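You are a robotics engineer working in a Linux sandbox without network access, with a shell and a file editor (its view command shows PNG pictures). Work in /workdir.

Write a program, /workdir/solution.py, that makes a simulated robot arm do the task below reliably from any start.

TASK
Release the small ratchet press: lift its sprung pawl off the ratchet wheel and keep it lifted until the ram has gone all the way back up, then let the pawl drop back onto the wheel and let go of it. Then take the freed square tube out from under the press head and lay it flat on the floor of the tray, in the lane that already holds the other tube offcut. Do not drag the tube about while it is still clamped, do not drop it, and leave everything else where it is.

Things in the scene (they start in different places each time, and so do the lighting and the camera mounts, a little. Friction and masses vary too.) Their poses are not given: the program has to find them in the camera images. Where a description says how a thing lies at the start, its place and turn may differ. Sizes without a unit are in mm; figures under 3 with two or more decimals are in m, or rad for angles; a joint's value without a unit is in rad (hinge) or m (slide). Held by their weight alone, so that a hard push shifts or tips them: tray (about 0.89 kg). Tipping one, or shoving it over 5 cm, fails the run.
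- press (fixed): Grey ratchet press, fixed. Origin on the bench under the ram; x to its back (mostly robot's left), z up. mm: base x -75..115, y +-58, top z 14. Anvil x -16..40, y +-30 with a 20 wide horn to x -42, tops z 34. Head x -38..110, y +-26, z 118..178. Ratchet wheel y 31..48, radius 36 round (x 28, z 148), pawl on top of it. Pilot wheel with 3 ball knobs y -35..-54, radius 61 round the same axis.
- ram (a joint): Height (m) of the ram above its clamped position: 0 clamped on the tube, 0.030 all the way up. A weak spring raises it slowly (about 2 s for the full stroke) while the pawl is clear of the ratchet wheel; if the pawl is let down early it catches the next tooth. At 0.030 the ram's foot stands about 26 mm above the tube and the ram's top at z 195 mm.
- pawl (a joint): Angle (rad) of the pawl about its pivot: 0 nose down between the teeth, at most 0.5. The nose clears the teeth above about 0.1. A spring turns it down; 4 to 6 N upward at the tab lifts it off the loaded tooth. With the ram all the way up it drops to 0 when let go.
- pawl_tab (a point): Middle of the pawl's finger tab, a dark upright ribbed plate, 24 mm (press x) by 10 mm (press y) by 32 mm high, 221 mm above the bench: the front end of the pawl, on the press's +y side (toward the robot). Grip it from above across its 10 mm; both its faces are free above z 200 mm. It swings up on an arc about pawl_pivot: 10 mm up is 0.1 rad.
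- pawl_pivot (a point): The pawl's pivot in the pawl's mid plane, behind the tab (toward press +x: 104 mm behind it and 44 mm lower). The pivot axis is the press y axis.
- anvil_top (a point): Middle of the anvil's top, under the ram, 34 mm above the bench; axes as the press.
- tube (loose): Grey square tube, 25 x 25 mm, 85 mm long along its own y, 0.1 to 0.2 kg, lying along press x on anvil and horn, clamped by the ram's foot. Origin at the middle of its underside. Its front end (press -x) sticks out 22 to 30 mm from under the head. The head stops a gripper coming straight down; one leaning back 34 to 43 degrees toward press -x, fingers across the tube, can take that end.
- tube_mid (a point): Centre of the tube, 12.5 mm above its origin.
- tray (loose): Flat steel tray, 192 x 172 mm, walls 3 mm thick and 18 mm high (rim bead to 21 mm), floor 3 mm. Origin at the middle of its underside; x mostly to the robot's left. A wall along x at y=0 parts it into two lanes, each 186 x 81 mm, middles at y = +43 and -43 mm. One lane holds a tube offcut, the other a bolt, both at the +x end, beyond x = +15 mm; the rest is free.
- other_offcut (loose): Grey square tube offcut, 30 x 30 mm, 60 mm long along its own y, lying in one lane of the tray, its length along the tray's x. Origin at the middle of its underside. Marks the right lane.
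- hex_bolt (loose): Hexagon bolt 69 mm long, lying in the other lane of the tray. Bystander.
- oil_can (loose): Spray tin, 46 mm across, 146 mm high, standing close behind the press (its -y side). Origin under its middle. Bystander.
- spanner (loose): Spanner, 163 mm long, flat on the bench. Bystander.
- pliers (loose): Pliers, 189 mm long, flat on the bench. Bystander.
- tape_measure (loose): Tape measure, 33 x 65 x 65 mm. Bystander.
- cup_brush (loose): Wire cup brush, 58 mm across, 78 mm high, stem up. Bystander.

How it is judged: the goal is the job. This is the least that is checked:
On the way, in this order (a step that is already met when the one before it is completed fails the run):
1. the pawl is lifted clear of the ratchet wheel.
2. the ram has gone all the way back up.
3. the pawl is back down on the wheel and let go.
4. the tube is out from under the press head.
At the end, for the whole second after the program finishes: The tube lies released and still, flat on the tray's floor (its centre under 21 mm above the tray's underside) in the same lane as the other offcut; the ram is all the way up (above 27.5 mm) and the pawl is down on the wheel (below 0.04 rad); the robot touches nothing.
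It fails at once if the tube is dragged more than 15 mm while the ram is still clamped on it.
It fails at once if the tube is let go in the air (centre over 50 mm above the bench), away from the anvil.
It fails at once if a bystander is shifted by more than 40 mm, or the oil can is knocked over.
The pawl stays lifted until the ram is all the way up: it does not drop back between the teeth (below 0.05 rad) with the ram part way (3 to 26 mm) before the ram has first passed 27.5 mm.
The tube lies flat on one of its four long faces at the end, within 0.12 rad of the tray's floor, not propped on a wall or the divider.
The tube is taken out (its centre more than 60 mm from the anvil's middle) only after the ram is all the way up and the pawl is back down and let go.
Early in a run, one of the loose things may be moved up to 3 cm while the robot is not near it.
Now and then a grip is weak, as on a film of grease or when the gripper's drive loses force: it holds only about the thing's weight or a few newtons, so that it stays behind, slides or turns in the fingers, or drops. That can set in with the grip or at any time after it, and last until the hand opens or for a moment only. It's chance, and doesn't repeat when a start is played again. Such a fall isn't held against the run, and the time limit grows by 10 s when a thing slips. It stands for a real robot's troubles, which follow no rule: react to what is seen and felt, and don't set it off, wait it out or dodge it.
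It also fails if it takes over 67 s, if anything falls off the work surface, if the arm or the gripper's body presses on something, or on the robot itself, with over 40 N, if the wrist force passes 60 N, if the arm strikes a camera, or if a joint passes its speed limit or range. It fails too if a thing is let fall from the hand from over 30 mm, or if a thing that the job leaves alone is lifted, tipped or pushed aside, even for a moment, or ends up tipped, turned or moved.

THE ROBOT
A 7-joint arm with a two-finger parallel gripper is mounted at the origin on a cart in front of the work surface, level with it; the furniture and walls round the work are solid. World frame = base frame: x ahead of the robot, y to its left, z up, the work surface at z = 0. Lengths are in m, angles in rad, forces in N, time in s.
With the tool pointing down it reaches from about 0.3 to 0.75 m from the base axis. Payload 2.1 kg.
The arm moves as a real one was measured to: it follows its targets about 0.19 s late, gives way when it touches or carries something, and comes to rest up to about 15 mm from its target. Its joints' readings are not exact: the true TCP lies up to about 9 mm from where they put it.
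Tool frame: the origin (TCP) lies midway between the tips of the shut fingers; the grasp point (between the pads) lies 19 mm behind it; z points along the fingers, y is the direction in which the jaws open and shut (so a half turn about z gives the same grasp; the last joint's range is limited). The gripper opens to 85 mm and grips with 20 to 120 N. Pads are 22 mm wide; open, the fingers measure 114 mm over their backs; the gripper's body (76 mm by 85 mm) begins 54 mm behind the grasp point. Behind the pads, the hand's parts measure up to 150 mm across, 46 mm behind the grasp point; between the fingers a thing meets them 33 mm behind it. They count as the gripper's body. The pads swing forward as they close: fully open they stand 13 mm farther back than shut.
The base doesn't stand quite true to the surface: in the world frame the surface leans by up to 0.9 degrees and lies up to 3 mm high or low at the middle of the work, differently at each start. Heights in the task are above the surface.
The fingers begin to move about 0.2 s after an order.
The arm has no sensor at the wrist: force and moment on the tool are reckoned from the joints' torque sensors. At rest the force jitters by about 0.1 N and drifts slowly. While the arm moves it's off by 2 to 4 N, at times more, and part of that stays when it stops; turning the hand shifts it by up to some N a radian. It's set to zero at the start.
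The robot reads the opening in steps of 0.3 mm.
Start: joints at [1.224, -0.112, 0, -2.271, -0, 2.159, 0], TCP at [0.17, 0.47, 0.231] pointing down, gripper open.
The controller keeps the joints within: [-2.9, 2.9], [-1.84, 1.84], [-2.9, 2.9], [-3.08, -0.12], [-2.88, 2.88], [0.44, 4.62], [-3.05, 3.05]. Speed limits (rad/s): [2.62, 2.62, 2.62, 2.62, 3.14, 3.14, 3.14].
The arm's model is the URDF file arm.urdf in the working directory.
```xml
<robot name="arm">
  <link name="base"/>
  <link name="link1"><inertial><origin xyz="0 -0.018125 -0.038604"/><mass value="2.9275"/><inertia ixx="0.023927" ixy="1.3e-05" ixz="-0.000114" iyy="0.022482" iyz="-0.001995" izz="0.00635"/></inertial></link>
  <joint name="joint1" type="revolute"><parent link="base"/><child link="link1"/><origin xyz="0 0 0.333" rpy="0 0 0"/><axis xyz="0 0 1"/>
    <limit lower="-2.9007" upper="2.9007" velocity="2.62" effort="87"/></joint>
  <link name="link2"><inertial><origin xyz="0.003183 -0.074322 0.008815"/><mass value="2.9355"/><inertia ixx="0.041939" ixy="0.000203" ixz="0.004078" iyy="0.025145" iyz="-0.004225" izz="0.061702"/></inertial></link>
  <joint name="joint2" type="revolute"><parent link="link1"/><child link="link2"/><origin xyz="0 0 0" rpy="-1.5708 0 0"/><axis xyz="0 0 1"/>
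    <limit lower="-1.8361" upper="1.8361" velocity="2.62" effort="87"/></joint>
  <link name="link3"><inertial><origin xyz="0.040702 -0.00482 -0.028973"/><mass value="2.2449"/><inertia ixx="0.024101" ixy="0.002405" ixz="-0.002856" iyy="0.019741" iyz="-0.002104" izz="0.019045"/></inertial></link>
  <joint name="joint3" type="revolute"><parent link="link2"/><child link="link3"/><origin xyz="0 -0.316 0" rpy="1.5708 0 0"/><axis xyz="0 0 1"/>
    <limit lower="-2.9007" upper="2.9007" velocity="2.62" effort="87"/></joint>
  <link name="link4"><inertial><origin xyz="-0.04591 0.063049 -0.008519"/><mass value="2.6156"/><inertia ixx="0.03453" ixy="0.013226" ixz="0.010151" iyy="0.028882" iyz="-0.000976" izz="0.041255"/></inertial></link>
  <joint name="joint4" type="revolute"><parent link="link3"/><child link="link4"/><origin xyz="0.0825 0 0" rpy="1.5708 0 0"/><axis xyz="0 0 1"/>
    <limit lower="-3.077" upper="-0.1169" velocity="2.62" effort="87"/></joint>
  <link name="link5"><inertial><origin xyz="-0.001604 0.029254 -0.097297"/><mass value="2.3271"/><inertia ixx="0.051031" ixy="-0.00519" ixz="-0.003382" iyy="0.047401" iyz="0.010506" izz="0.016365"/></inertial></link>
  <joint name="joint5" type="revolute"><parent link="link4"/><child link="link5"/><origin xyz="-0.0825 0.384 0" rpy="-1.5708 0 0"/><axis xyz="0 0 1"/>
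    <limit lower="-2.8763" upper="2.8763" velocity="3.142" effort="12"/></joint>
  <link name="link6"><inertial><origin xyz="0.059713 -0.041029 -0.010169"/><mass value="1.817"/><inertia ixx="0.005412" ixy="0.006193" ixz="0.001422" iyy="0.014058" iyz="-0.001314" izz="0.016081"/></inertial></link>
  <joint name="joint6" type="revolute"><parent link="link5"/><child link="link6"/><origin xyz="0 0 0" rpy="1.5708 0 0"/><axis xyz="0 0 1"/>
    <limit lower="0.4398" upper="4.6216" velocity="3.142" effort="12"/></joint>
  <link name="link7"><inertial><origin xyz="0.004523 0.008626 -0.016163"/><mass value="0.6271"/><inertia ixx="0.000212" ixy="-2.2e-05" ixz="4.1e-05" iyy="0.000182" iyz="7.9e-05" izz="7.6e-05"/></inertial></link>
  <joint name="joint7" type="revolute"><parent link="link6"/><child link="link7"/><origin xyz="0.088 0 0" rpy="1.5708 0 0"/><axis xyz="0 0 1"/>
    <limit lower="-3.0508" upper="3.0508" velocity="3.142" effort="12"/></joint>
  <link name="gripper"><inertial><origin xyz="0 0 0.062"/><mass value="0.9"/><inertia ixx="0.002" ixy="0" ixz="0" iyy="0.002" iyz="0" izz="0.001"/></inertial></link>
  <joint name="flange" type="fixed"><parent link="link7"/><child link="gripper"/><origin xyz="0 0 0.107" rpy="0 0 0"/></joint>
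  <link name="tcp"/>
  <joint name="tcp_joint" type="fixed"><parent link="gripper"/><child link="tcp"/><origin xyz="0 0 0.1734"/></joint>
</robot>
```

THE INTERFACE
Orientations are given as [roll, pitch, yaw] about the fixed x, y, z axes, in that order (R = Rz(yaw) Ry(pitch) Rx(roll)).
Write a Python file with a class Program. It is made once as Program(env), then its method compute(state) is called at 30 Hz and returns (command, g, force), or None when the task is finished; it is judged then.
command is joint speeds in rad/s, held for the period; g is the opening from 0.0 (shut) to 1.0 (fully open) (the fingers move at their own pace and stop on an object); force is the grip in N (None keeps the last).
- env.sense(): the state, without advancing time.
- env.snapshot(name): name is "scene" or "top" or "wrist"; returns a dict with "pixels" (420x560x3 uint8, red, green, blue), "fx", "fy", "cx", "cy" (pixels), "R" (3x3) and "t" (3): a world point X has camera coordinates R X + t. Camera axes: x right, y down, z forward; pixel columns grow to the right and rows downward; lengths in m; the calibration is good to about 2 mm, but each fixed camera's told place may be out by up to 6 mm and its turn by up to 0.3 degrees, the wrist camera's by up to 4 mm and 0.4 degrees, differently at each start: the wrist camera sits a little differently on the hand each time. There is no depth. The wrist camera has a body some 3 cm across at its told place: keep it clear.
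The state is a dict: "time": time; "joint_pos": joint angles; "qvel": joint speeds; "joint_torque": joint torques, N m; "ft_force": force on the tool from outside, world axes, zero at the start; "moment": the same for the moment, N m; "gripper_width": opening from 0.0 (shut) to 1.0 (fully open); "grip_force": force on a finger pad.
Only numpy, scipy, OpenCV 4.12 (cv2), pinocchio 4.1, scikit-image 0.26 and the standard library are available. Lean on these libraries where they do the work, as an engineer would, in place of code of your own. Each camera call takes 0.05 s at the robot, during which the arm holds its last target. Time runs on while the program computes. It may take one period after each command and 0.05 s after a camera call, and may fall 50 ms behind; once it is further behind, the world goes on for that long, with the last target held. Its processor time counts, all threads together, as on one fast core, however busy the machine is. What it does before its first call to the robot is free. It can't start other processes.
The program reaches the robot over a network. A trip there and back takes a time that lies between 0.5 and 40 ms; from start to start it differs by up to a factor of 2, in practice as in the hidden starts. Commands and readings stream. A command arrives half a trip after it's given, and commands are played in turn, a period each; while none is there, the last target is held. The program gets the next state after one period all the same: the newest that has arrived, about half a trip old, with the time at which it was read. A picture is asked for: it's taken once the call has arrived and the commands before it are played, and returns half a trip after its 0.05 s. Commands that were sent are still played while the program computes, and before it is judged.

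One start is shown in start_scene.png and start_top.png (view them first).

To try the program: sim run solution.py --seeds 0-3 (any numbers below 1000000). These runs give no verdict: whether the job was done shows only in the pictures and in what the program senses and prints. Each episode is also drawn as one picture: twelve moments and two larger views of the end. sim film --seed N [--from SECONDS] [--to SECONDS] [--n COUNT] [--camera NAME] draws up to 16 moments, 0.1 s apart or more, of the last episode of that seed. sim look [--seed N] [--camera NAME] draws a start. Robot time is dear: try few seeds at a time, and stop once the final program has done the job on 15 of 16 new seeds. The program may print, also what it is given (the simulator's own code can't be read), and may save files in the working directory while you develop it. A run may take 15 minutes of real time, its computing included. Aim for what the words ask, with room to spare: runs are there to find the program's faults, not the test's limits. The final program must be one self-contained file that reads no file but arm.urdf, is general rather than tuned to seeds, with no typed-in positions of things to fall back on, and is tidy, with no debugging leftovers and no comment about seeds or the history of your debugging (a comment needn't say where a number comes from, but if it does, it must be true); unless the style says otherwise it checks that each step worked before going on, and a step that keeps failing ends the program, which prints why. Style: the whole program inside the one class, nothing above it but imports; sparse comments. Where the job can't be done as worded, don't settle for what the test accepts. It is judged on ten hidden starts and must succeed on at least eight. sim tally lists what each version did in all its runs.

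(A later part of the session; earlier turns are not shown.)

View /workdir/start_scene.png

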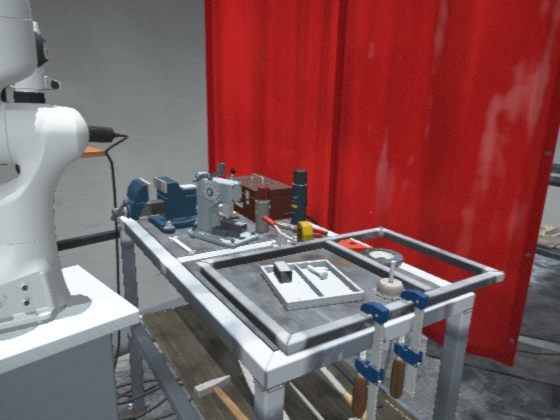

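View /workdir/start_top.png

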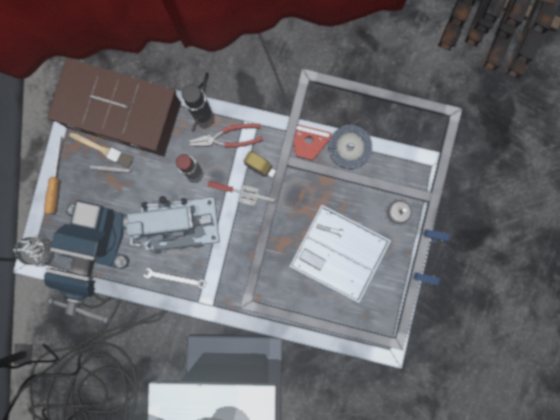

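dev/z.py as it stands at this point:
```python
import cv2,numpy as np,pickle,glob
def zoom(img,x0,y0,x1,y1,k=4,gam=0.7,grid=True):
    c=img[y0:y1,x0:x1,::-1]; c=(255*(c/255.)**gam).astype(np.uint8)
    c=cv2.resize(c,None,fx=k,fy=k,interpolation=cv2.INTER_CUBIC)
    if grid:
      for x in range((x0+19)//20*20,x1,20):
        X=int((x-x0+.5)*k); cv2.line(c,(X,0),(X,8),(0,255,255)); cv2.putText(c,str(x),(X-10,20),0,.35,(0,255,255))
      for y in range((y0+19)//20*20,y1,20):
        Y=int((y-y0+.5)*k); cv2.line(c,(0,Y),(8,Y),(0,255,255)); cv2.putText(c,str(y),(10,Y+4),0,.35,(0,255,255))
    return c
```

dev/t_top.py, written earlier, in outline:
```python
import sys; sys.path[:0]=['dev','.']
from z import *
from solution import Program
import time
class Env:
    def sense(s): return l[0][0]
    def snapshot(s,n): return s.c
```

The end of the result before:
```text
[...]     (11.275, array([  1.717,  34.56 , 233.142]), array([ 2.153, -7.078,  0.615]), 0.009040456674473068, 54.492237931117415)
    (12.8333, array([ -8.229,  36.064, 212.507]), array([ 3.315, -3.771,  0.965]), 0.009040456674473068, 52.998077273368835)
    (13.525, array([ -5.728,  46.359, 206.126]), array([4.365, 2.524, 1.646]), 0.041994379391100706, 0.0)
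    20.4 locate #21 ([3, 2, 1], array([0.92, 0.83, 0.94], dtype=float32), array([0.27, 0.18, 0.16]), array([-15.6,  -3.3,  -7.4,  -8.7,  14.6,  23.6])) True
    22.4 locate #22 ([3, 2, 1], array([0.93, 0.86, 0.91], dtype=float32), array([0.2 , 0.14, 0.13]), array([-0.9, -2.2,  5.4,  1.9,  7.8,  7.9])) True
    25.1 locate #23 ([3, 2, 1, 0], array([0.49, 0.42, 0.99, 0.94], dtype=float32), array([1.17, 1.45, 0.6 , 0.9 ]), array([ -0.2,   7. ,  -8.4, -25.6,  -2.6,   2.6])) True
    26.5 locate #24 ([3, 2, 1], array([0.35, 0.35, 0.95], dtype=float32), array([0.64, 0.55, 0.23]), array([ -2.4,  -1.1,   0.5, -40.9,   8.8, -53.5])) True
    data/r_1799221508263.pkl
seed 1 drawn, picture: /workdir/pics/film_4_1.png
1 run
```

```bash
cd /workdir; cat > dev/show.py <<'E'
import sys; sys.path[:0]=['dev','.']
from z import *
def load(k=-1): return pickle.load(open(k if isinstance(k,str) else sorted(glob.glob('data/r_*'))[k],'rb'))
def sheet(S,idx,fn,n=3,gam=.75):
    I=[]
    for i in idx:
        im=(255*(S[i]['rgb'][...,::-1]/255.)**gam).astype(np.uint8).copy(); cv2.putText(im,f"{i} {S[i]['time']:.1f}",(5,18),0,.6,(0,255,255),2); I.append(im)
    while len(I)%n: I.append(I[0]*0)
    cv2.imwrite(fn,np.vstack([np.hstack(I[i:i+n]) for i in range(0,len(I),n)]))
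if __name__=='__main__':
    S,L=load(int(sys.argv[1]) if len(sys.argv[1])<4 else sys.argv[1]); sheet(S,[int(x) for x in sys.argv[3:]] or range(len(S)),sys.argv[2])
E
python3 dev/show.py -1 m.png 2 3 5 6 8 10 12 15 16; python3 dev/show.py -1 m2.png 17 18 19 20 21 22 23 24
```

View /workdir/m.png

View /workdir/m2.png

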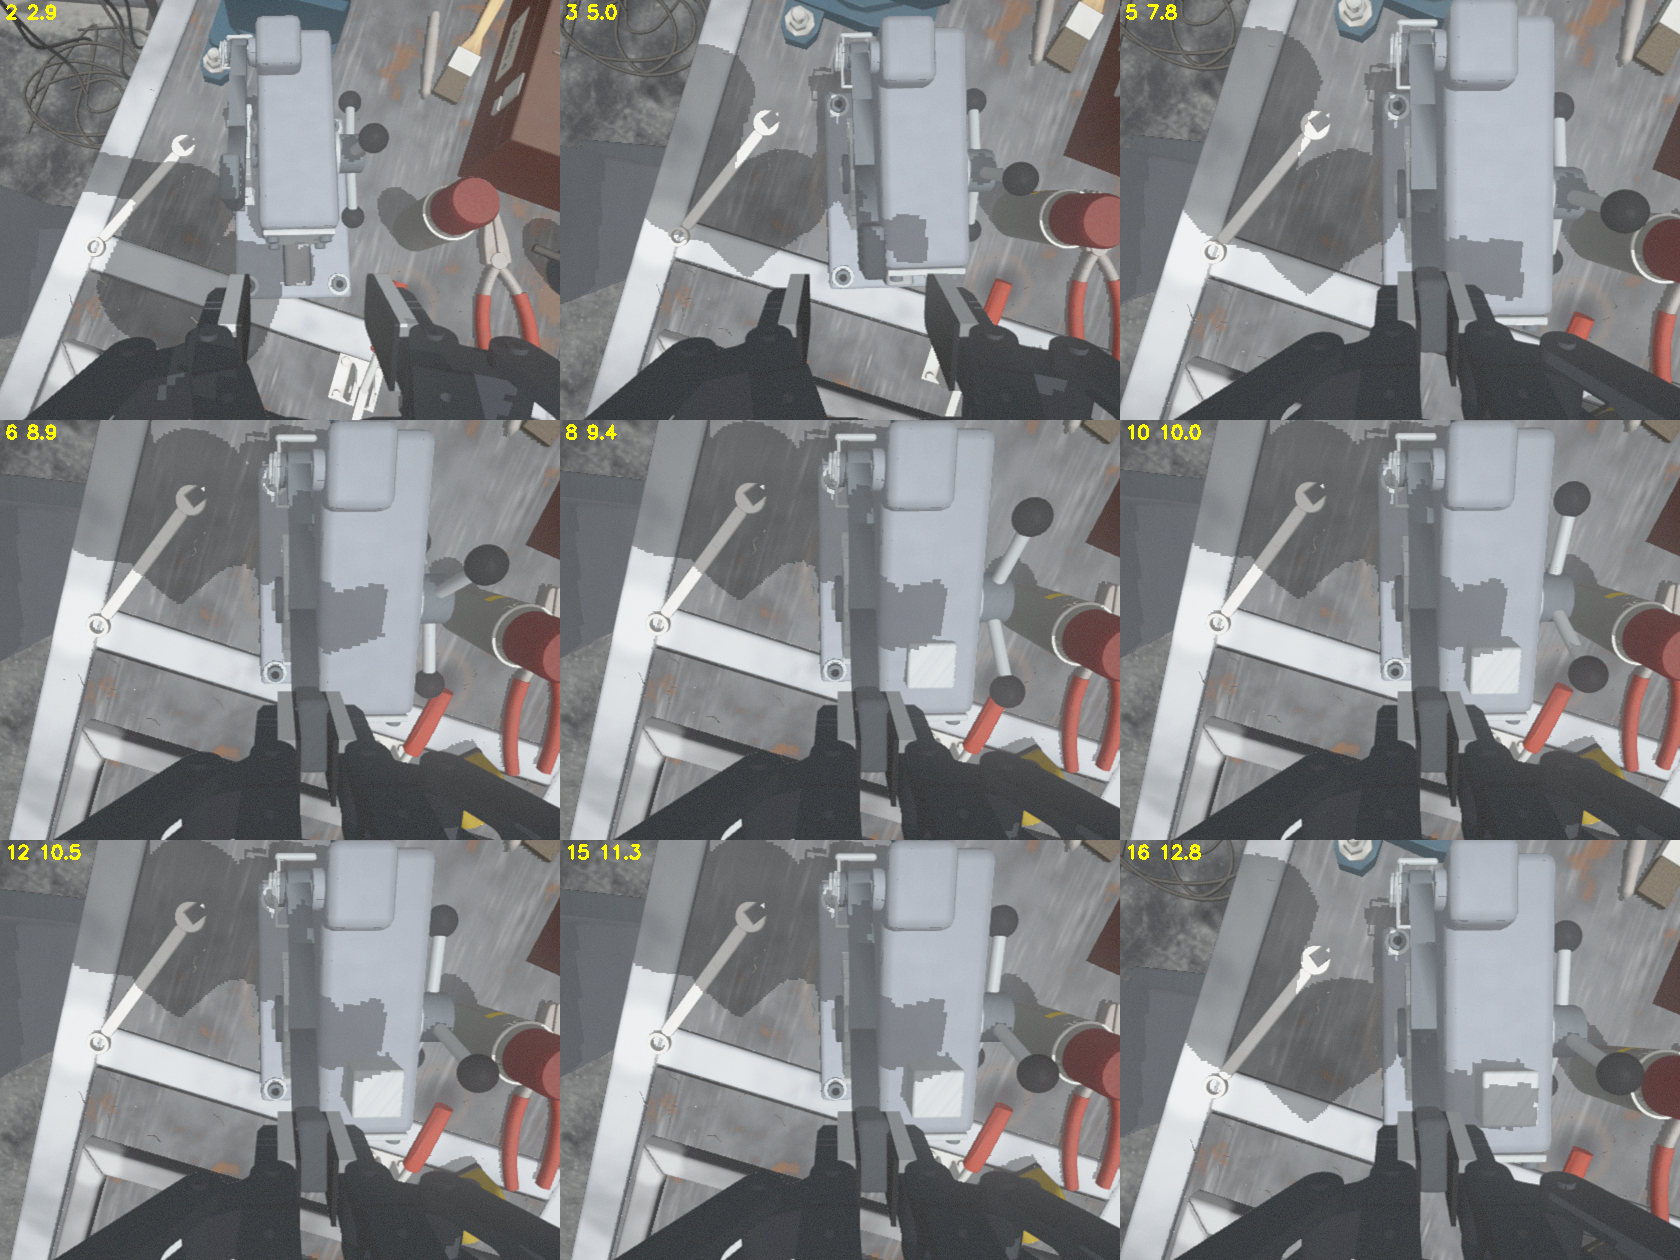

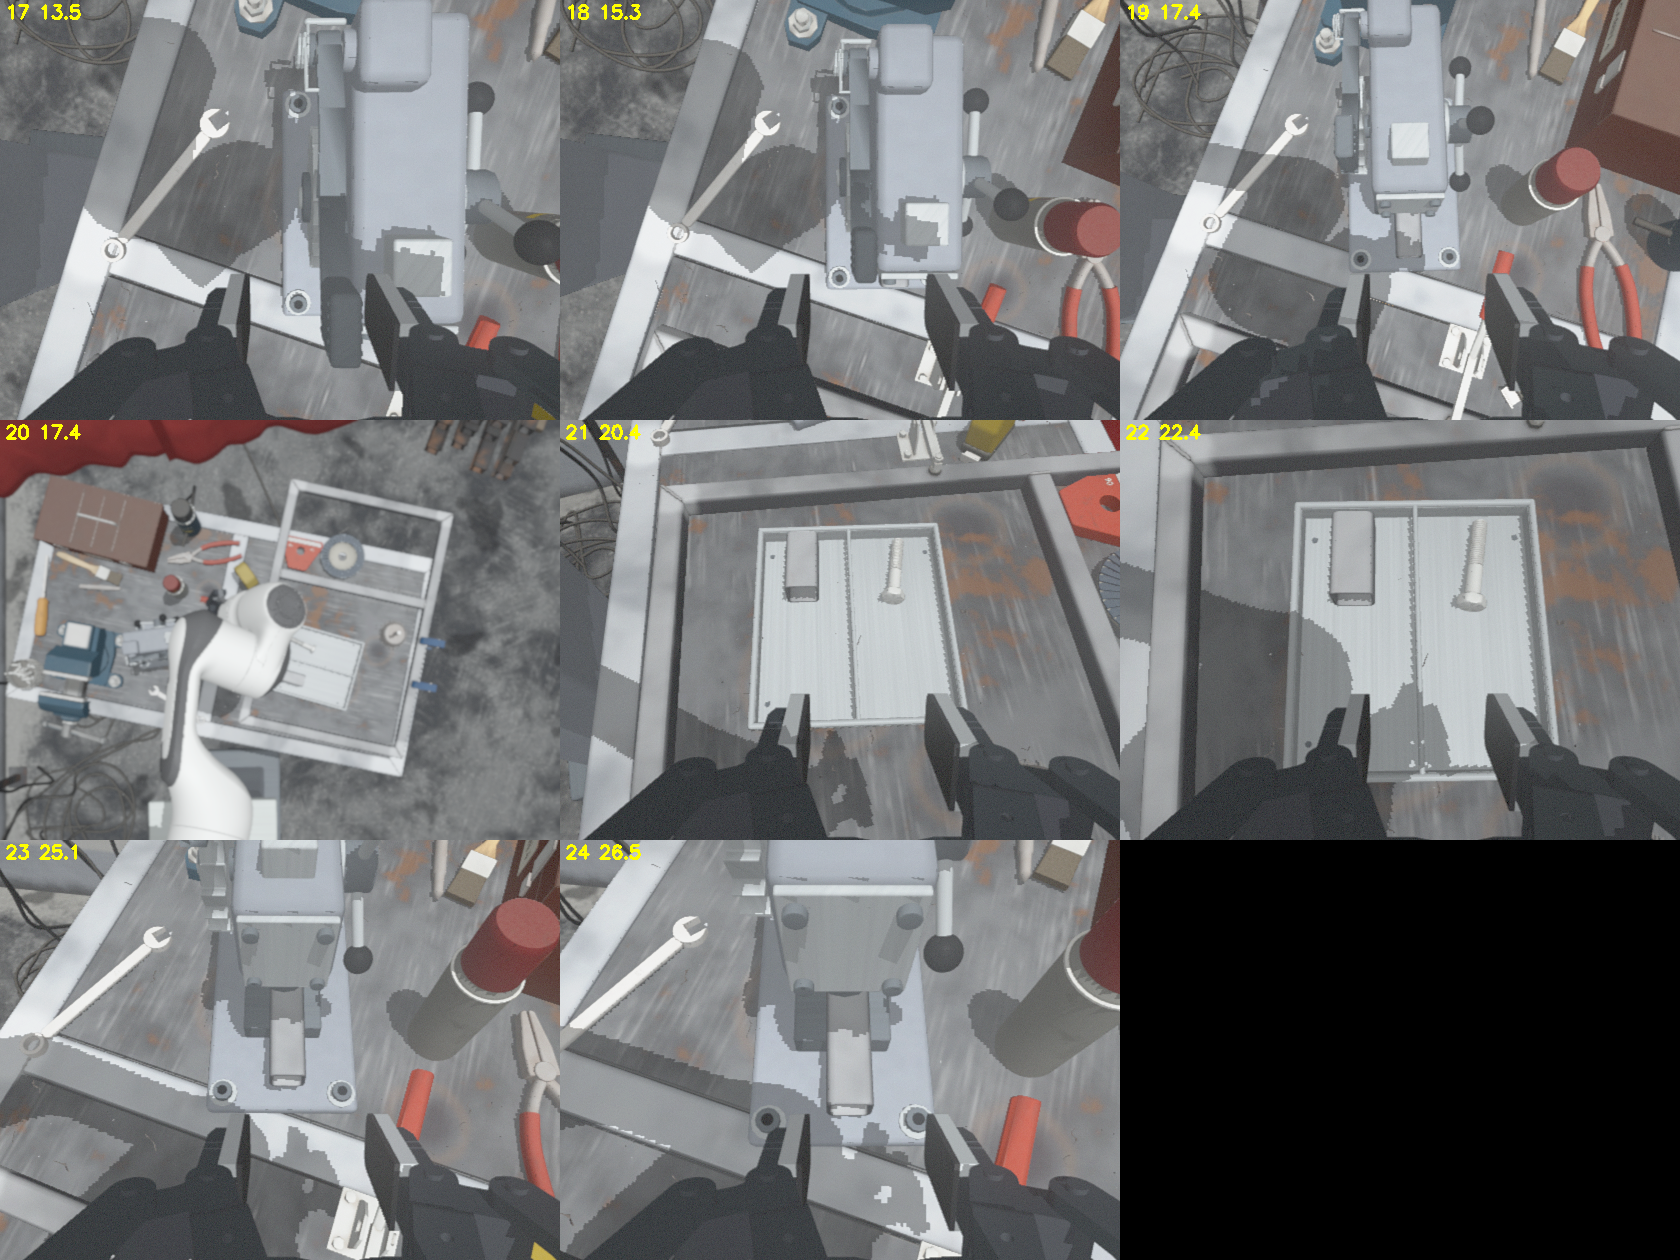

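```bash
cd /workdir; cat > dev/trk.py <<'E'
from show import *
import pinocchio as pin
np.set_printoptions(precision=1,suppress=True,linewidth=200,floatmode='fixed')
S,L=load(int(sys.argv[1]) if len(sys.argv[1])<4 else sys.argv[1]); a,b,k=map(float,sys.argv[2:5])
for i in range(3,len(L),int(k)):
    st,q,sent,H,P,op=L[i]; P3=L[i-3][4]
    if a<=st['time']<=b: print(f"{st['time']:.2f}",P[:3,3]*1e3,(H-P3)[:3,3]*1e3,pin.log3(H[:3,:3]@P3[:3,:3].T)*1e3,f"v{np.abs(st['qvel']).max():.3f}",st['ft_force'],f"w{st['gripper_width']*85:.1f} g{st['grip_force']:.0f}",(sent-q)*1e3)
E
python3 dev/trk.py -1 0 8 4;python3 dev/trk.py -1 17 28 4
cat > dev/t2.py <<'E'
from show import *
from t_top import P
S,L=load(-1)
def cam(s):
    g=cv2.cvtColor(s['rgb'],cv2.COLOR_RGB2GRAY).astype(np.float32); return dict(s,grey=g,log=np.log(cv2.GaussianBlur(g,(0,0),.7)+8))
if __name__=='__main__':
  for i in list(range(3,20))+[23]:
    c=cam(S[i]); A=np.arange(1.9,1.9-2.094,-.01); K=P.knobs(A); W=P.apply(S[4]['press'],K[...,:3].reshape(-1,3)); px=P.project(c,W); r=.009*420/P.apply(c['T'],W)[:,2]
    sc=P.disc(c,px,r[:,None],3.5).reshape(-1,3); t=np.maximum(sc,0).sum(1); j=t.argmax(); print(i,S[i]['time'],round(A[j],3),sc[j])
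E
python3 dev/t2.py
```

```text
0.33 [171.9 469.5 232.1] [-0.0  0.0 -0.0] [-0.0 -0.0  0.1] v0.001 [ 0.1 -0.1 -0.2] w84.9 g0 [-6.9 -0.2  0.0  3.6  2.1 -4.7  5.2]
0.47 [179.1 467.5 235.4] [-1.6  0.4 -1.0] [ 0.2 -1.3  8.5] v0.029 [-0.6  0.6  0.2] w82.5 g0 [-33.5  -1.0   1.5  17.9  10.2 -23.1  25.7]
0.60 [196.0 462.2 243.2] [-3.6  0.7 -5.0] [ 1.3 -7.5 21.3] v0.234 [-1.5  0.3 -1.1] w64.7 g0 [-76.3  -1.7   5.2  48.8  27.6 -62.8  54.3]
0.73 [224.3 451.8 256.3] [-0.8 -1.4 -7.6] [ -3.1 -13.1  13.5] v0.530 [-3.2  1.1 -2.0] w44.9 g0 [-110.8   -0.9    6.9   81.6   50.6  -99.2   73.2]
0.87 [263.2 434.4 274.1] [ 3.8 -3.3 -3.2] [-4.0 -5.1  1.7] v0.761 [-1.8  1.3 -1.0] w42.0 g0 [-130.6    4.8    9.1   93.2   55.9 -105.0  106.3]
1.00 [310.3 407.9 294.3] [ 6.6 -3.6  4.0] [ 4.4 -3.3 -1.3] v0.873 [-1.6  1.0  0.8] w42.0 g0 [-147.5   19.4   12.1   92.7   57.8  -99.6  142.0]
1.13 [361.7 371.0 313.2] [ 3.8 -5.3  6.8] [ 6.0 -8.7 -3.4] v0.989 [-1.5  1.5  0.8] w42.0 g0 [-167.7   45.9   15.1   99.5   67.3  -90.9  157.1]
1.27 [412.6 323.7 326.7] [-0.4 -6.8  5.2] [ 2.5 -8.5 -6.8] v1.148 [-3.1  1.1  0.6] w42.0 g0 [-180.3   70.8   17.7  103.8   74.6  -74.0  158.8]
1.40 [458.6 268.3 331.9] [ 1.6 -6.8  2.7] [ 2.5 -5.7 -9.8] v1.239 [-2.4  0.7  0.9] w42.0 g0 [-174.1   73.5   20.3   82.9   75.0  -51.2  158.5]
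1.53 [496.3 208.3 328.5] [ 6.3 -7.3 -0.3] [  2.7  -2.2 -12.1] v1.186 [-1.8  2.5  1.1] w42.0 g0 [-153.8   56.2   22.8   45.4   71.8  -27.9  151.8]
1.67 [524.3 148.7 319.0] [ 6.5 -7.0 -3.8] [  1.4   3.7 -11.4] v1.037 [-2.2  1.0 -0.3] w42.0 g0 [-131.1   37.9   25.3   20.1   66.9  -12.0  133.8]
1.80 [542.7  94.5 307.0] [ 1.1 -4.5 -4.7] [ 0.8 13.5 -5.6] v0.892 [-3.7  2.0 -0.5] w42.0 g0 [-108.5   30.0   27.5   14.2   59.9    2.7  109.1]
1.93 [553.4  49.9 295.8] [-2.7 -1.8 -1.1] [ 3.2 17.0  0.5] v0.747 [-3.0  2.0  0.1] w42.0 g0 [-80.8  26.9  28.8  10.0  50.8  19.4  84.0]
2.07 [558.8  17.7 287.4] [-1.0 -1.4  1.7] [3.4 7.2 0.5] v0.549 [-4.2  0.7 -0.5] w42.0 g0 [-48.4  20.9  29.3   5.6  39.6  18.4  62.6]
2.20 [561.1  -1.6 282.4] [0.6 0.0 0.4] [2.8 4.5 2.6] v0.308 [-3.8  1.2 -0.6] w42.0 g0 [-20.5   7.0  28.4   1.0  29.0  13.3  44.2]
2.33 [561.9  -9.7 280.3] [ 0.4  4.8 -2.0] [ 3.0  9.7 10.0] v0.126 [-4.3  2.6 -0.2] w42.0 g0 [-6.1 -8.6 25.7 -3.6 21.9 14.3 27.5]
2.47 [562.0 -11.0 280.0] [ 1.2  9.2 -1.4] [ 0.3  7.8 15.1] v0.045 [-4.2  3.7  0.1] w42.0 g0 [ -7.8 -15.2  22.2  -8.1  20.6  13.5  15.0]
2.60 [562.0 -11.0 280.0] [ 2.2 10.2 -0.4] [-1.5  3.5 15.8] v0.012 [-4.4  4.2 -0.4] w42.0 g0 [-15.4 -17.7  18.4 -12.7  22.1  11.4  11.1]
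2.73 [562.0 -11.0 280.0] [2.3 7.5 0.3] [-1.8  2.2 11.0] v0.061 [-4.8  4.6 -0.6] w42.0 g0 [-16.2 -19.7  16.0 -17.3  23.3  12.5   8.1]
2.87 [562.0 -11.0 280.0] [2.2 2.6 0.5] [-1.8  1.9  2.4] v0.052 [-4.5  3.9  0.1] w42.0 g0 [ -9.6 -22.3  13.6 -21.8  24.6  13.7   5.1]
3.06 [561.8 -10.8 279.9] [ 1.6  1.6 -0.1] [-0.6  3.3 -0.4] v0.017 [-4.3  3.9  0.4] w42.0 g0 [ -3.8 -28.5  10.7 -28.8  22.3  18.7   4.3]
3.19 [559.9  -8.6 279.2] [ 1.4  1.6 -0.1] [ 2.5  4.7 -0.1] v0.028 [-4.3  3.6  0.1] w42.0 g0 [  9.3 -47.3   7.7 -53.3  10.2  39.5  13.0]
3.33 [555.2  -3.5 277.6] [3.1 0.7 0.6] [13.5  2.3  0.9] v0.175 [-4.3  2.8  0.6] w42.0 g0 [ 30.9 -75.3   5.0 -89.9 -15.1  68.2  36.1]
3.46 [548.1   4.3 275.1] [6.4 2.8 0.7] [27.9 -6.2  0.6] v0.375 [-3.7  1.9  1.3] w42.0 g0 [  47.8  -98.4    2.3 -115.3  -53.3   79.6   67.2]
3.59 [539.9  13.3 272.1] [ 4.8  5.2 -1.3] [16.2 -2.0  2.4] v0.498 [-2.4  3.5 -0.3] w42.0 g0 [  46.0 -103.4   -0.4 -116.1  -59.6   74.5   71.5]
3.73 [532.0  21.9 269.3] [ 0.5  7.8 -0.9] [0.7 1.3 5.4] v0.484 [-3.3  4.5 -0.7] w42.0 g0 [ 29.5 -84.7  -3.1 -95.4 -44.6  61.0  55.0]
3.86 [526.1  28.5 267.2] [-2.7  7.3  1.8] [ 2.0 -2.5  3.1] v0.363 [-4.2  4.8  0.1] w42.0 g0 [ 16.6 -54.0  -5.8 -63.5 -36.6  44.6  39.5]
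3.99 [522.8  32.1 266.0] [-4.4  1.8  2.1] [ 4.6 -3.9 -1.2] v0.188 [-4.6  3.9  0.8] w42.0 g0 [ 14.1 -26.7  -8.3 -32.2 -26.2  29.2  28.6]
4.12 [521.9  33.1 265.7] [-4.0 -1.4  0.1] [ 4.0 -1.4 -2.5] v0.068 [-4.0  3.9 -0.6] w42.0 g0 [ 10.4 -15.3  -7.4 -13.2 -15.9  17.7  20.6]
4.26 [521.9  33.1 265.7] [-3.5  0.4 -0.3] [ 4.6 -1.2 -0.8] v0.029 [-4.0  3.8 -0.3] w42.0 g0 [  6.7 -11.0  -6.8  -6.6 -17.8  14.6  20.1]
4.39 [521.9  33.1 265.7] [-3.4  0.9 -0.2] [ 4.5 -1.7 -0.2] v0.011 [-4.6  4.0 -0.4] w42.0 g0 [  6.3  -6.0  -7.2  -0.2 -20.5  12.2  21.6]
4.53 [521.9  33.1 265.7] [-3.3 -0.4 -0.2] [ 4.0 -1.8 -2.1] v0.016 [-4.3  3.8 -0.6] w42.0 g0 [  7.0  -1.0  -4.9   6.3 -22.4  10.3  23.4]
4.66 [521.9  33.1 265.7] [-3.3 -1.0 -0.3] [ 2.8 -1.8 -2.0] v0.007 [-4.6  3.7 -0.6] w42.0 g0 [  7.7   4.0  -3.4  12.6 -22.8   8.5  25.3]
4.79 [521.9  33.1 265.7] [-2.9 -0.8  0.2] [ 2.2 -2.8 -1.2] v0.014 [-4.5  4.0 -0.2] w42.0 g0 [  7.6   8.9  -2.6  17.7 -23.7   6.7  26.9]
4.92 [521.9  33.1 265.7] [-2.0 -0.3  0.8] [ 1.5 -4.0 -1.1] v0.024 [-4.6  3.6  0.0] w42.0 g0 [  6.3  12.6  -1.8  20.1 -24.2   4.8  26.7]
5.12 [521.9  33.3 265.0] [-0.9 -0.3  0.1] [ 0.7 -2.9 -1.1] v0.026 [-4.3  3.7  0.6] w42.0 g0 [  6.7  12.9  -1.0  17.1 -23.5   7.2  25.6]
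5.25 [522.0  34.5 261.1] [-0.8 -0.7  0.3] [ 0.8 -0.9 -1.6] v0.020 [-4.4  4.0  0.8] w42.0 g0 [ 10.4  17.9  -0.2  10.8 -22.6  19.3  23.8]
5.38 [522.2  36.8 253.2] [-0.6 -1.1  2.9] [ 0.8  0.8 -2.3] v0.069 [-4.5  3.7  1.7] w42.0 g0 [ 15.0  25.3   0.6  -0.9 -20.2  39.8  19.8]
5.52 [522.5  40.0 242.6] [ 2.2 -0.7  4.9] [-1.0 -1.6 -2.5] v0.208 [-3.9  3.3  2.1] w42.0 g0 [ 15.1  25.6   1.4 -16.3 -16.2  51.6  13.6]
5.65 [522.8  43.2 231.8] [2.9 0.3 0.7] [-4.8  0.8 -3.1] v0.259 [-4.6  3.7  0.4] w42.0 g0 [  9.5  16.2   2.2 -18.8 -10.8  44.6   5.5]
5.78 [523.0  45.8 223.0] [ 0.4  0.3 -5.6] [-8.5  9.1 -5.3] v0.189 [-3.8  2.9  0.2] w42.0 g0 [ 2.8  2.2  3.0 -8.3 -4.6 29.0 -3.6]
5.92 [523.2  47.3 218.1] [-0.3 -1.1 -5.5] [-10.5  10.3  -7.4] v0.065 [-4.6  3.6 -0.1] w42.0 g0 [ -1.0  -8.2   3.8  -2.6   1.7  17.4 -11.2]
6.05 [523.2  47.7 216.7] [ 1.2 -2.5 -1.3] [-11.1   3.2  -4.2] v0.045 [-4.7  3.6  0.7] w42.0 g0 [ -2.0 -11.1   4.6  -4.7   7.8  12.2 -11.7]
6.18 [523.2  47.7 216.7] [ 1.3 -2.7 -0.5] [-11.1   1.7  -1.3] v0.004 [-4.8  3.5  0.6] w42.0 g0 [ -2.3 -12.9   5.2  -7.6  14.2  12.5 -13.0]
6.32 [523.2  47.7 216.7] [ 1.3 -2.4 -0.5] [-11.1   1.7  -0.6] v0.006 [-5.2  3.7  0.4] w42.0 g0 [ -2.7 -15.0   5.1 -10.2  20.5  12.8 -17.1]
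6.45 [523.2  47.7 216.7] [ 1.3 -1.7 -0.5] [-9.7  1.5 -0.3] v0.029 [-5.2  3.7  0.5] w42.0 g0 [ -3.2 -17.2   4.8 -12.8  24.8  13.1 -20.4]
6.58 [523.2  47.7 216.7] [ 1.4 -1.0 -0.3] [-6.2  0.9 -0.2] v0.027 [-4.6  3.6  0.3] w42.0 g0 [ -3.7 -19.4   4.9 -15.4  24.8  13.3 -20.8]
6.72 [523.2  47.7 216.7] [ 1.5 -0.6 -0.2] [-4.6  0.6  0.1] v0.004 [-4.4  3.7  0.4] w42.0 g0 [ -4.1 -21.5   5.1 -18.0  25.7  13.6 -21.4]
6.85 [523.2  47.7 216.7] [ 1.5 -0.5 -0.2] [-4.1  0.5  0.1] v0.008 [-4.4  3.8  0.5] w42.0 g0 [ -4.6 -23.7   5.3 -20.6  27.6  13.9 -22.8]
6.98 [523.2  47.7 216.7] [ 1.5 -0.3 -0.2] [-2.9  0.3  0.1] v0.010 [-4.1  3.8  0.4] w42.0 g0 [ -5.1 -25.8   5.4 -23.1  28.1  14.2 -23.5]
7.12 [523.2  47.7 216.7] [ 1.2 -0.1 -0.2] [-2.0  0.5  0.3] v0.011 [-4.3  3.6  0.5] w42.0 g0 [ -5.6 -27.0   5.6 -24.3  28.3  14.5 -23.7]
7.32 [523.2  47.7 216.7] [ 0.4  0.0 -0.1] [-1.6  0.7  0.4] v0.010 [-4.2  3.4  0.8] w42.0 g0 [ -5.6 -27.0   5.6 -24.3  28.3  14.5 -23.7]
7.45 [523.2  47.7 216.7] [0.2 0.0 0.1] [-1.5  0.4  0.3] v0.004 [-4.2  3.4  0.4] w39.7 g0 [ -5.6 -27.0   5.6 -24.3  28.3  14.5 -23.7]
7.58 [523.2  47.7 216.7] [0.1 0.0 0.1] [-1.5  0.3  0.3] v0.002 [-4.4  3.4  0.6] w20.1 g0 [ -5.6 -27.0   5.6 -24.3  28.3  14.5 -23.7]
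7.72 [523.2  47.7 216.7] [1.1 0.2 0.4] [-0.9 -3.4  0.1] v0.003 [-2.0  2.3  1.6] w9.0 g53 [ -5.6 -27.0   5.6 -24.3  28.3  14.5 -23.7]
7.85 [524.3  47.9 217.1] [1.1 0.2 0.4] [-0.9 -3.5  0.2] v0.003 [-1.9  2.7  1.0] w9.0 g53 [ -6.4 -27.3   5.7 -24.9  28.3  11.3 -23.6]
17.12 [569.3 -21.1 288.7] [ 3.8  8.5 -1.2] [  2.3 -10.0   6.4] v0.174 [-3.7  4.8  0.5] w42.0 g0 [-24.9  -9.0   0.9   6.7 -13.2 -16.1   3.6]
17.25 [569.3 -21.1 288.7] [  2.9 -11.1   1.3] [  1.5 -10.8 -26.3] v0.154 [-4.2  1.8  0.8] w42.0 g0 [  2.0  -6.5  12.4   3.7 -16.5 -17.1   3.6]
17.50 [569.3 -21.3 288.7] [-0.2  4.9  1.0] [7.4 0.5 4.9] v0.169 [-3.3  2.7 -0.0] w42.0 g0 [ -7.7  -5.3   3.3   4.7 -18.9  -4.8   4.1]
17.63 [569.5 -26.5 288.9] [-0.3 16.4  0.8] [ 4.7  1.2 26.5] v0.049 [-3.4  6.3  0.3] w42.0 g0 [-47.3   2.8  -5.4  15.6 -15.9 -13.1  -2.1]
17.77 [569.8 -43.0 289.3] [-1.4  6.6  0.0] [-3.9  0.4  6.3] v0.311 [-3.7  6.3  0.9] w42.0 g0 [-77.5  22.5   2.3  42.4  -7.5 -36.1 -17.6]
17.90 [569.0 -73.5 289.8] [-4.0 -9.5 -0.2] [-12.8  -4.7 -27.2] v0.508 [-3.8  3.2  0.4] w42.0 g0 [-88.5  54.7  11.8  84.4   1.5 -71.9 -35.2]
18.03 [ 564.9 -117.0  289.0] [-8.2 -9.8  1.1] [-15.9  -0.9 -15.6] v0.473 [-4.2  4.5  0.4] w42.0 g0 [-108.4   83.8   15.3  111.0   16.1  -78.4  -39.0]
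18.17 [ 554.9 -169.9  284.5] [-6.1 -1.0  2.0] [-22.7   6.6   3.3] v0.615 [-3.2  5.0  1.7] w42.0 g0 [-144.4   99.0   17.7  109.9   36.7  -71.0  -56.8]
18.30 [ 538.0 -226.5  274.0] [-0.9 -0.7  0.6] [-22.3   6.4  -0.2] v0.916 [-1.2  5.0  1.6] w42.0 g0 [-157.1   99.3   18.4   92.2   45.2  -66.1  -74.9]
18.43 [ 515.1 -280.4  257.3] [ -4.4 -11.5  -2.5] [ -7.6   1.4 -11.2] v1.034 [-3.2  2.7  0.5] w42.0 g0 [-124.5   87.7   20.3   72.0   38.8  -49.2  -62.0]
18.57 [ 489.9 -326.3  237.8] [-11.9 -17.6  -5.2] [  6.4  -2.6 -16.3] v0.777 [-4.7  0.5  0.0] w42.0 g0 [-74.7  71.5  22.4  60.8  30.5 -29.6 -33.2]
18.70 [ 466.8 -360.8  220.1] [-9.0 -9.3 -5.6] [  7.6  -0.3 -10.4] v0.397 [-4.6  2.3  0.2] w42.0 g0 [-50.2  57.3  23.9  60.0  25.0 -26.7 -19.5]
18.83 [ 450.0 -382.8  207.7] [ 1.8  4.6 -3.5] [3.2 7.9 5.7] v0.255 [-3.5  3.3  0.5] w42.0 g0 [-48.4  43.6  20.8  56.9  25.1 -28.9 -22.4]
18.97 [ 441.2 -393.4  201.5] [ 6.4  6.5 -1.2] [-3.0  8.3 10.3] v0.294 [-2.5  2.9  0.2] w42.0 g0 [-36.3  27.7  17.8  46.0  26.2 -31.1 -19.3]
19.10 [ 439.1 -395.9  200.0] [ 0.5 -2.5 -0.4] [-3.6 -1.5 -1.7] v0.237 [-4.2  2.4 -0.1] w42.0 g0 [ -3.1  13.9  16.8  35.7  21.8 -30.8  -2.1]
19.23 [ 439.1 -395.9  200.0] [-3.3 -4.5  0.8] [ 4.5 -6.4 -5.5] v0.048 [-5.1  1.7  0.5] w42.0 g0 [ 14.6  10.6  15.2  31.5  16.1 -20.9   7.2]
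19.37 [ 439.1 -395.9  200.0] [5.8 4.7 2.1] [  5.7 -10.3  16.1] v0.186 [-2.6  3.3  0.1] w42.0 g0 [  2.7   8.6   4.3  25.6  14.6 -16.4  10.0]
19.50 [ 439.1 -395.9  200.0] [12.9 12.7  2.3] [ 6.3 -7.8 30.4] v0.063 [-2.5  3.5  0.6] w42.0 g0 [-21.8   6.7  -0.7  20.8  13.1 -13.0   6.8]
19.63 [ 439.1 -395.9  200.0] [7.2 6.3 1.7] [ 4.2 -2.2 14.5] v0.121 [-3.0  4.2  0.4] w42.0 g0 [-24.3   4.7   5.8  16.4  11.6  -9.7   2.8]
19.77 [ 439.1 -395.9  200.0] [-3.5 -5.6  1.3] [  2.6   0.1 -11.9] v0.145 [-5.0  2.2 -0.6] w42.0 g0 [-3.1  2.8 13.2 12.1 10.1 -6.3  1.8]
19.90 [ 439.1 -395.9  200.0] [-4.6 -6.9  1.5] [  3.3  -0.9 -15.1] v0.073 [-5.1  1.9  0.0] w42.0 g0 [ 8.3  0.8 12.6  7.8  8.6 -2.9  0.9]
20.03 [ 439.1 -395.9  200.0] [4.3 2.9 2.0] [ 5.6 -4.1  6.4] v0.158 [-3.9  2.9  0.6] w42.0 g0 [-3.7 -1.1  3.0  3.4  7.1  0.4 -0.1]
20.17 [ 439.1 -395.9  200.0] [9.5 8.8 2.0] [ 5.6 -4.2 19.6] v0.004 [-2.8  4.5 -0.2] w42.0 g0 [-22.0  -3.1  -0.1  -0.9   5.6   3.7  -1.1]
20.30 [ 439.1 -395.9  200.0] [3.9 2.3 1.4] [ 2.7 -1.1  5.9] v0.113 [-3.3  3.8 -0.7] w42.0 g0 [-21.3  -5.0   7.6  -5.2   4.1   6.2  -2.1]
20.50 [ 439.3 -395.3  199.5] [-5.5 -7.6  1.0] [  2.3   0.5 -16.9] v0.007 [-3.8  2.8 -0.2] w42.0 g0 [  5.2 -12.1  12.9 -19.4   0.9  19.1  -3.2]
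20.63 [ 441.1 -390.4  195.1] [-2.5 -4.4  1.7] [ 8.6 -1.6 -9.0] v0.098 [-4.4  1.3  0.9] w42.0 g0 [ 26.0 -37.3   8.5 -69.5  -8.1  68.5  -3.7]
20.77 [ 445.2 -379.4  185.4] [ 6.2 -1.9  1.2] [13.2 -8.6  1.6] v0.482 [-4.6  1.6  2.0] w42.0 g0 [  37.5  -75.5    3.7 -136.4  -23.3  119.2   -0.4]
20.90 [ 450.8 -364.3  172.0] [11.1 -2.7 -3.7] [  6.8 -12.6   2.1] v0.748 [-2.9  1.9 -0.1] w42.0 g0 [  40.3 -100.8    2.1 -166.3  -34.0  124.5    9.4]
21.03 [ 456.4 -349.3  158.7] [ 5.7 -0.4 -7.2] [ 2.6 -6.5  9.2] v0.815 [-4.0  3.0 -0.2] w42.0 g0 [  36.4  -94.3    0.4 -136.4  -27.5  101.0   24.8]
21.17 [ 460.5 -338.3  148.9] [ 0.8  5.2 -4.1] [ 2.7 -3.4 10.3] v0.591 [-2.7  3.6 -0.8] w42.0 g0 [ 19.0 -61.0  -1.3 -75.3 -23.1  61.2  27.2]
21.30 [ 462.4 -333.4  144.5] [1.6 7.8 2.7] [-3.5 -5.6  4.7] v0.261 [-3.3  5.6  0.6] w42.0 g0 [ -7.9 -23.9  -3.0 -23.4 -20.0  15.4  11.1]
21.43 [ 462.6 -332.8  144.0] [1.0 5.8 5.7] [-4.9 -5.2  2.4] v0.057 [-3.5  5.0  0.8] w42.0 g0 [-17.9  -6.2  -3.5  -5.0 -16.3   0.6   2.5]
21.57 [ 462.6 -332.8  144.0] [-4.3 -0.7  4.3] [ -5.5  -1.1 -10.8] v0.069 [-2.8  3.9  1.2] w42.0 g0 [-15.0   1.1   8.0   2.7 -16.9  -0.6   1.4]
21.70 [ 462.6 -332.8  144.0] [-7.6 -3.7  1.6] [ -2.4   2.5 -18.6] v0.035 [-4.4  3.1  1.0] w42.0 g0 [ -6.6   4.4  13.2  11.1 -17.8  -2.7  -0.0]
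21.83 [ 462.6 -332.8  144.0] [-5.0  0.7  0.1] [  1.8   2.9 -10.8] v0.076 [-3.5  4.3  1.1] w42.0 g0 [ -4.9   7.0   7.6  19.4 -18.6  -4.8  -1.4]
21.97 [ 462.6 -332.8  144.0] [-0.6  4.9  0.9] [ 1.5  0.2 -0.4] v0.042 [-4.4  3.9 -0.1] w42.0 g0 [-10.1  11.7   1.3  24.6 -19.4  -6.9  -2.8]
22.10 [ 462.6 -332.8  144.0] [0.7 3.1 2.4] [-2.3 -2.5 -0.6] v0.040 [-3.7  4.2  0.5] w42.0 g0 [-12.4  16.4   1.4  25.1 -20.1  -9.0  -4.2]
22.23 [ 462.6 -332.8  144.0] [-1.1 -0.6  1.8] [-4.2 -0.8 -6.2] v0.028 [-3.5  3.6  0.6] w42.0 g0 [-12.8  18.1   7.7  26.1 -20.0 -11.1  -5.6]
22.37 [ 462.6 -332.8  144.0] [-2.1 -1.0 -0.6] [-1.6  2.1 -7.8] v0.033 [-3.5  4.0  0.9] w42.0 g0 [-11.7  16.2   9.9  28.9 -20.3 -13.2  -7.0]
22.56 [ 463.1 -332.1  144.4] [-0.8 -0.3 -1.3] [-0.8  1.2 -4.3] v0.021 [-3.8  3.6  1.2] w42.0 g0 [ -7.8  12.7   8.6  30.0 -19.8 -18.3  -5.9]
22.69 [ 468.4 -325.1  147.8] [-0.3 -2.2 -0.8] [-3.9 -1.3 -5.6] v0.025 [-4.1  4.0  0.9] w42.0 g0 [ 13.7   8.8   7.0  35.2 -15.4 -36.2  -2.4]
22.82 [ 481.3 -307.1  156.3] [-3.9 -6.4 -3.0] [-5.4  0.3 -8.8] v0.186 [-4.6  2.1  0.4] w42.0 g0 [ 51.1   1.2   5.1  45.0  -5.0 -58.9   6.4]
22.96 [ 500.7 -276.9  168.8] [-5.7 -6.1 -5.4] [-3.2  6.3  5.8] v0.427 [-5.5  2.4  0.3] w42.0 g0 [ 80.2  -7.7   3.2  46.8  14.2 -62.2  19.3]
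23.09 [ 523.0 -236.3  180.4] [ 0.4 -0.3 -3.8] [-8.9  4.3 28.4] v0.646 [-4.2  3.0  0.1] w42.0 g0 [ 81.4  -8.0   0.2  33.7  34.4 -53.3  23.9]
23.23 [ 543.6 -190.1  185.5] [7.9 8.5 3.2] [-10.9  -1.6  24.1] v0.640 [-1.3  2.9  1.0] w42.0 g0 [ 62.8  10.4  -3.1  17.6  36.8 -37.5  -3.2]
23.36 [ 559.5 -144.6  182.7] [5.3 9.5 7.5] [-11.7  -1.8  15.0] v0.476 [-3.4  3.5  1.4] w42.0 g0 [ 47.5  35.6  -5.6  15.3  39.3 -20.9 -25.7]
23.49 [ 569.7 -106.5  176.1] [-0.8  2.3  5.8] [-10.4   6.6  -2.4] v0.376 [-4.0  2.7  1.9] w42.0 g0 [ 40.9  45.1  -8.0  20.7  41.4 -12.5 -40.8]
23.62 [575.0 -80.9 170.4] [-4.3  0.9 -2.3] [ 1.8 13.0 -2.6] v0.356 [-3.5  1.9  0.5] w42.0 g0 [ 25.3  28.7 -10.4  26.9  30.3 -11.0 -31.1]
23.76 [577.1 -69.1 167.7] [-5.4  6.2 -9.2] [ 9.6 18.8 10.2] v0.247 [-3.2  3.2 -1.1] w42.0 g0 [ -4.4   3.4 -12.8  29.4  19.5 -10.4 -17.0]
23.89 [577.4 -67.1 167.2] [-0.9  4.7 -5.9] [ 0.3  9.4 11.5] v0.141 [-3.1  4.0 -0.5] w42.0 g0 [-23.1  -7.1 -13.2  18.5  20.5 -13.3 -16.9]
24.02 [577.4 -67.1 167.2] [ 4.1 -8.1  1.5] [-11.8  -6.8  -4.8] v0.088 [-3.4  3.1  0.6] w42.0 g0 [-19.5  -6.0   0.6  -2.0  23.6 -13.4 -17.5]
24.16 [577.4 -67.1 167.2] [  2.9 -16.5   3.6] [-11.8  -8.1 -19.0] v0.053 [-4.4  1.1  1.0] w42.0 g0 [ -3.7  -3.9   9.3 -10.2  25.0  -9.9 -17.7]
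24.29 [577.4 -67.1 167.2] [-0.1 -8.5  1.3] [-0.8  0.0 -9.7] v0.101 [-4.3  1.7  0.7] w42.0 g0 [  0.6  -5.1   4.9  -6.6  23.3  -3.7 -16.5]
24.43 [577.4 -67.1 167.2] [-1.3  4.0 -0.7] [4.8 5.3 9.1] v0.106 [-4.0  3.4 -0.3] w42.0 g0 [ -9.6  -6.3  -4.0  -1.0  23.8  -0.7 -16.3]
24.56 [577.4 -67.1 167.2] [-1.0  5.6 -0.8] [ 4.0  5.3 11.9] v0.060 [-3.5  3.5  0.3] w42.0 g0 [-16.6  -7.4  -4.1  -1.4  24.4   1.7 -16.1]
24.69 [577.4 -67.1 167.2] [-1.7 -2.5 -1.4] [-0.0  5.5 -1.5] v0.075 [-3.8  3.4  0.5] w42.0 g0 [-12.7  -8.6   5.4  -1.8  25.1   2.6 -15.9]
24.82 [577.4 -67.1 167.2] [-2.1 -6.8 -1.2] [ 0.8  4.7 -9.4] v0.020 [-4.2  2.4  0.5] w42.0 g0 [ -3.3  -9.7   9.1  -2.2  24.2   4.7 -14.8]
24.96 [577.4 -67.1 167.2] [-1.2 -2.5 -0.6] [ 4.0  2.8 -3.2] v0.056 [-3.3  2.7  0.1] w42.0 g0 [ -1.4 -10.5   4.5  -2.7  22.5   6.8 -13.3]
25.09 [577.4 -67.1 167.2] [-0.3  3.1 -0.0] [4.6 1.2 6.1] v0.044 [-2.8  2.7  0.4] w42.0 g0 [ -7.2 -10.6   0.1  -3.1  21.9   8.1 -12.5]
25.28 [577.3 -66.3 166.2] [ 0.6  1.5 -0.1] [ 0.8 -1.6  3.1] v0.035 [-3.0  3.3  0.8] w42.0 g0 [ -6.3  -9.9   2.3  -9.6  23.8  11.4 -13.2]
25.42 [576.8 -61.9 160.5] [ 0.6 -2.0  1.7] [-0.2 -1.3 -0.1] v0.001 [-3.8  2.7  0.5] w42.0 g0 [  4.4  -7.2   5.8 -28.5  31.2  33.9 -17.4]
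25.55 [575.8 -53.7 149.6] [ 1.3 -5.2  6.6] [ 0.0 -1.6 -1.9] v0.172 [-3.1  1.6  0.8] w42.0 g0 [ 20.2  -0.8   5.7 -52.2  41.8  64.1 -25.6]
25.68 [574.5 -43.4 135.9] [ 1.4 -3.5  6.0] [-1.1 -1.9 -6.7] v0.383 [-2.7  2.2  1.5] w42.0 g0 [ 24.8   8.4   4.2 -50.1  43.9  65.8 -33.9]
25.82 [573.3 -33.8 123.3] [-1.2  3.8 -1.6] [-2.3  2.8 -0.6] v0.352 [-4.2  3.2  0.6] w42.0 g0 [  9.4   8.3   2.7 -24.9  39.4  41.1 -32.4]
25.95 [572.6 -27.4 114.8] [-3.0  7.7 -7.5] [-2.2  8.7  5.9] v0.166 [-3.0  3.9 -0.4] w42.0 g0 [-10.3  -4.7   2.0  -5.7  32.5  15.3 -27.4]
26.08 [572.3 -25.0 111.7] [-1.1  3.0 -4.9] [-1.0  5.6  1.9] v0.039 [-3.3  1.7  0.5] w42.0 g0 [-14.7 -14.2   2.3  -3.2  26.2   3.6 -23.4]
26.22 [572.3 -24.9 111.6] [ 0.2 -2.8 -0.9] [-1.4 -0.6 -4.3] v0.042 [-3.7  2.7 -0.3] w42.0 g0 [ -8.4 -12.1   4.2  -4.4  24.6   2.7 -20.5]
26.35 [572.3 -24.9 111.6] [ 0.9 -4.0  1.0] [-2.2 -4.1 -5.7] v0.010 [-3.2  2.4  0.1] w42.0 g0 [ -4.1  -8.5   4.5  -4.7  24.6   1.9 -19.5]
26.48 [572.3 -24.9 111.6] [ 1.0 -2.3  1.1] [-1.8 -4.3 -3.0] v0.022 [-3.5  2.0 -0.2] w42.0 g0 [ -3.6  -7.8   3.7  -4.9  24.6   1.2 -19.1]
Traceback (most recent call last):
  File "/workdir/dev/t2.py", line 9, in <module>
    sc=P.disc(c,px,r[:,None],3.5).reshape(-1,3); t=np.maximum(sc,0).sum(1); j=t.argmax(); print(i,S[i]['time'],round(A[j],3),sc[j])
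       ~~~~~~^^^^^^^^^^^^^^^^^^^^
  File "/workdir/solution.py", line 212, in disc
    inner, outer = (self.sample(cam["log"], pixels[..., None, :] + rays * r)
    ^^^^^^^^^^^^
  File "/workdir/solution.py", line 212, in <genexpr>
    inner, outer = (self.sample(cam["log"], pixels[..., None, :] + rays * r)
                                                                   ~~~~~^~~
ValueError: operands could not be broadcast together with shapes (16,2) (630,1)
```

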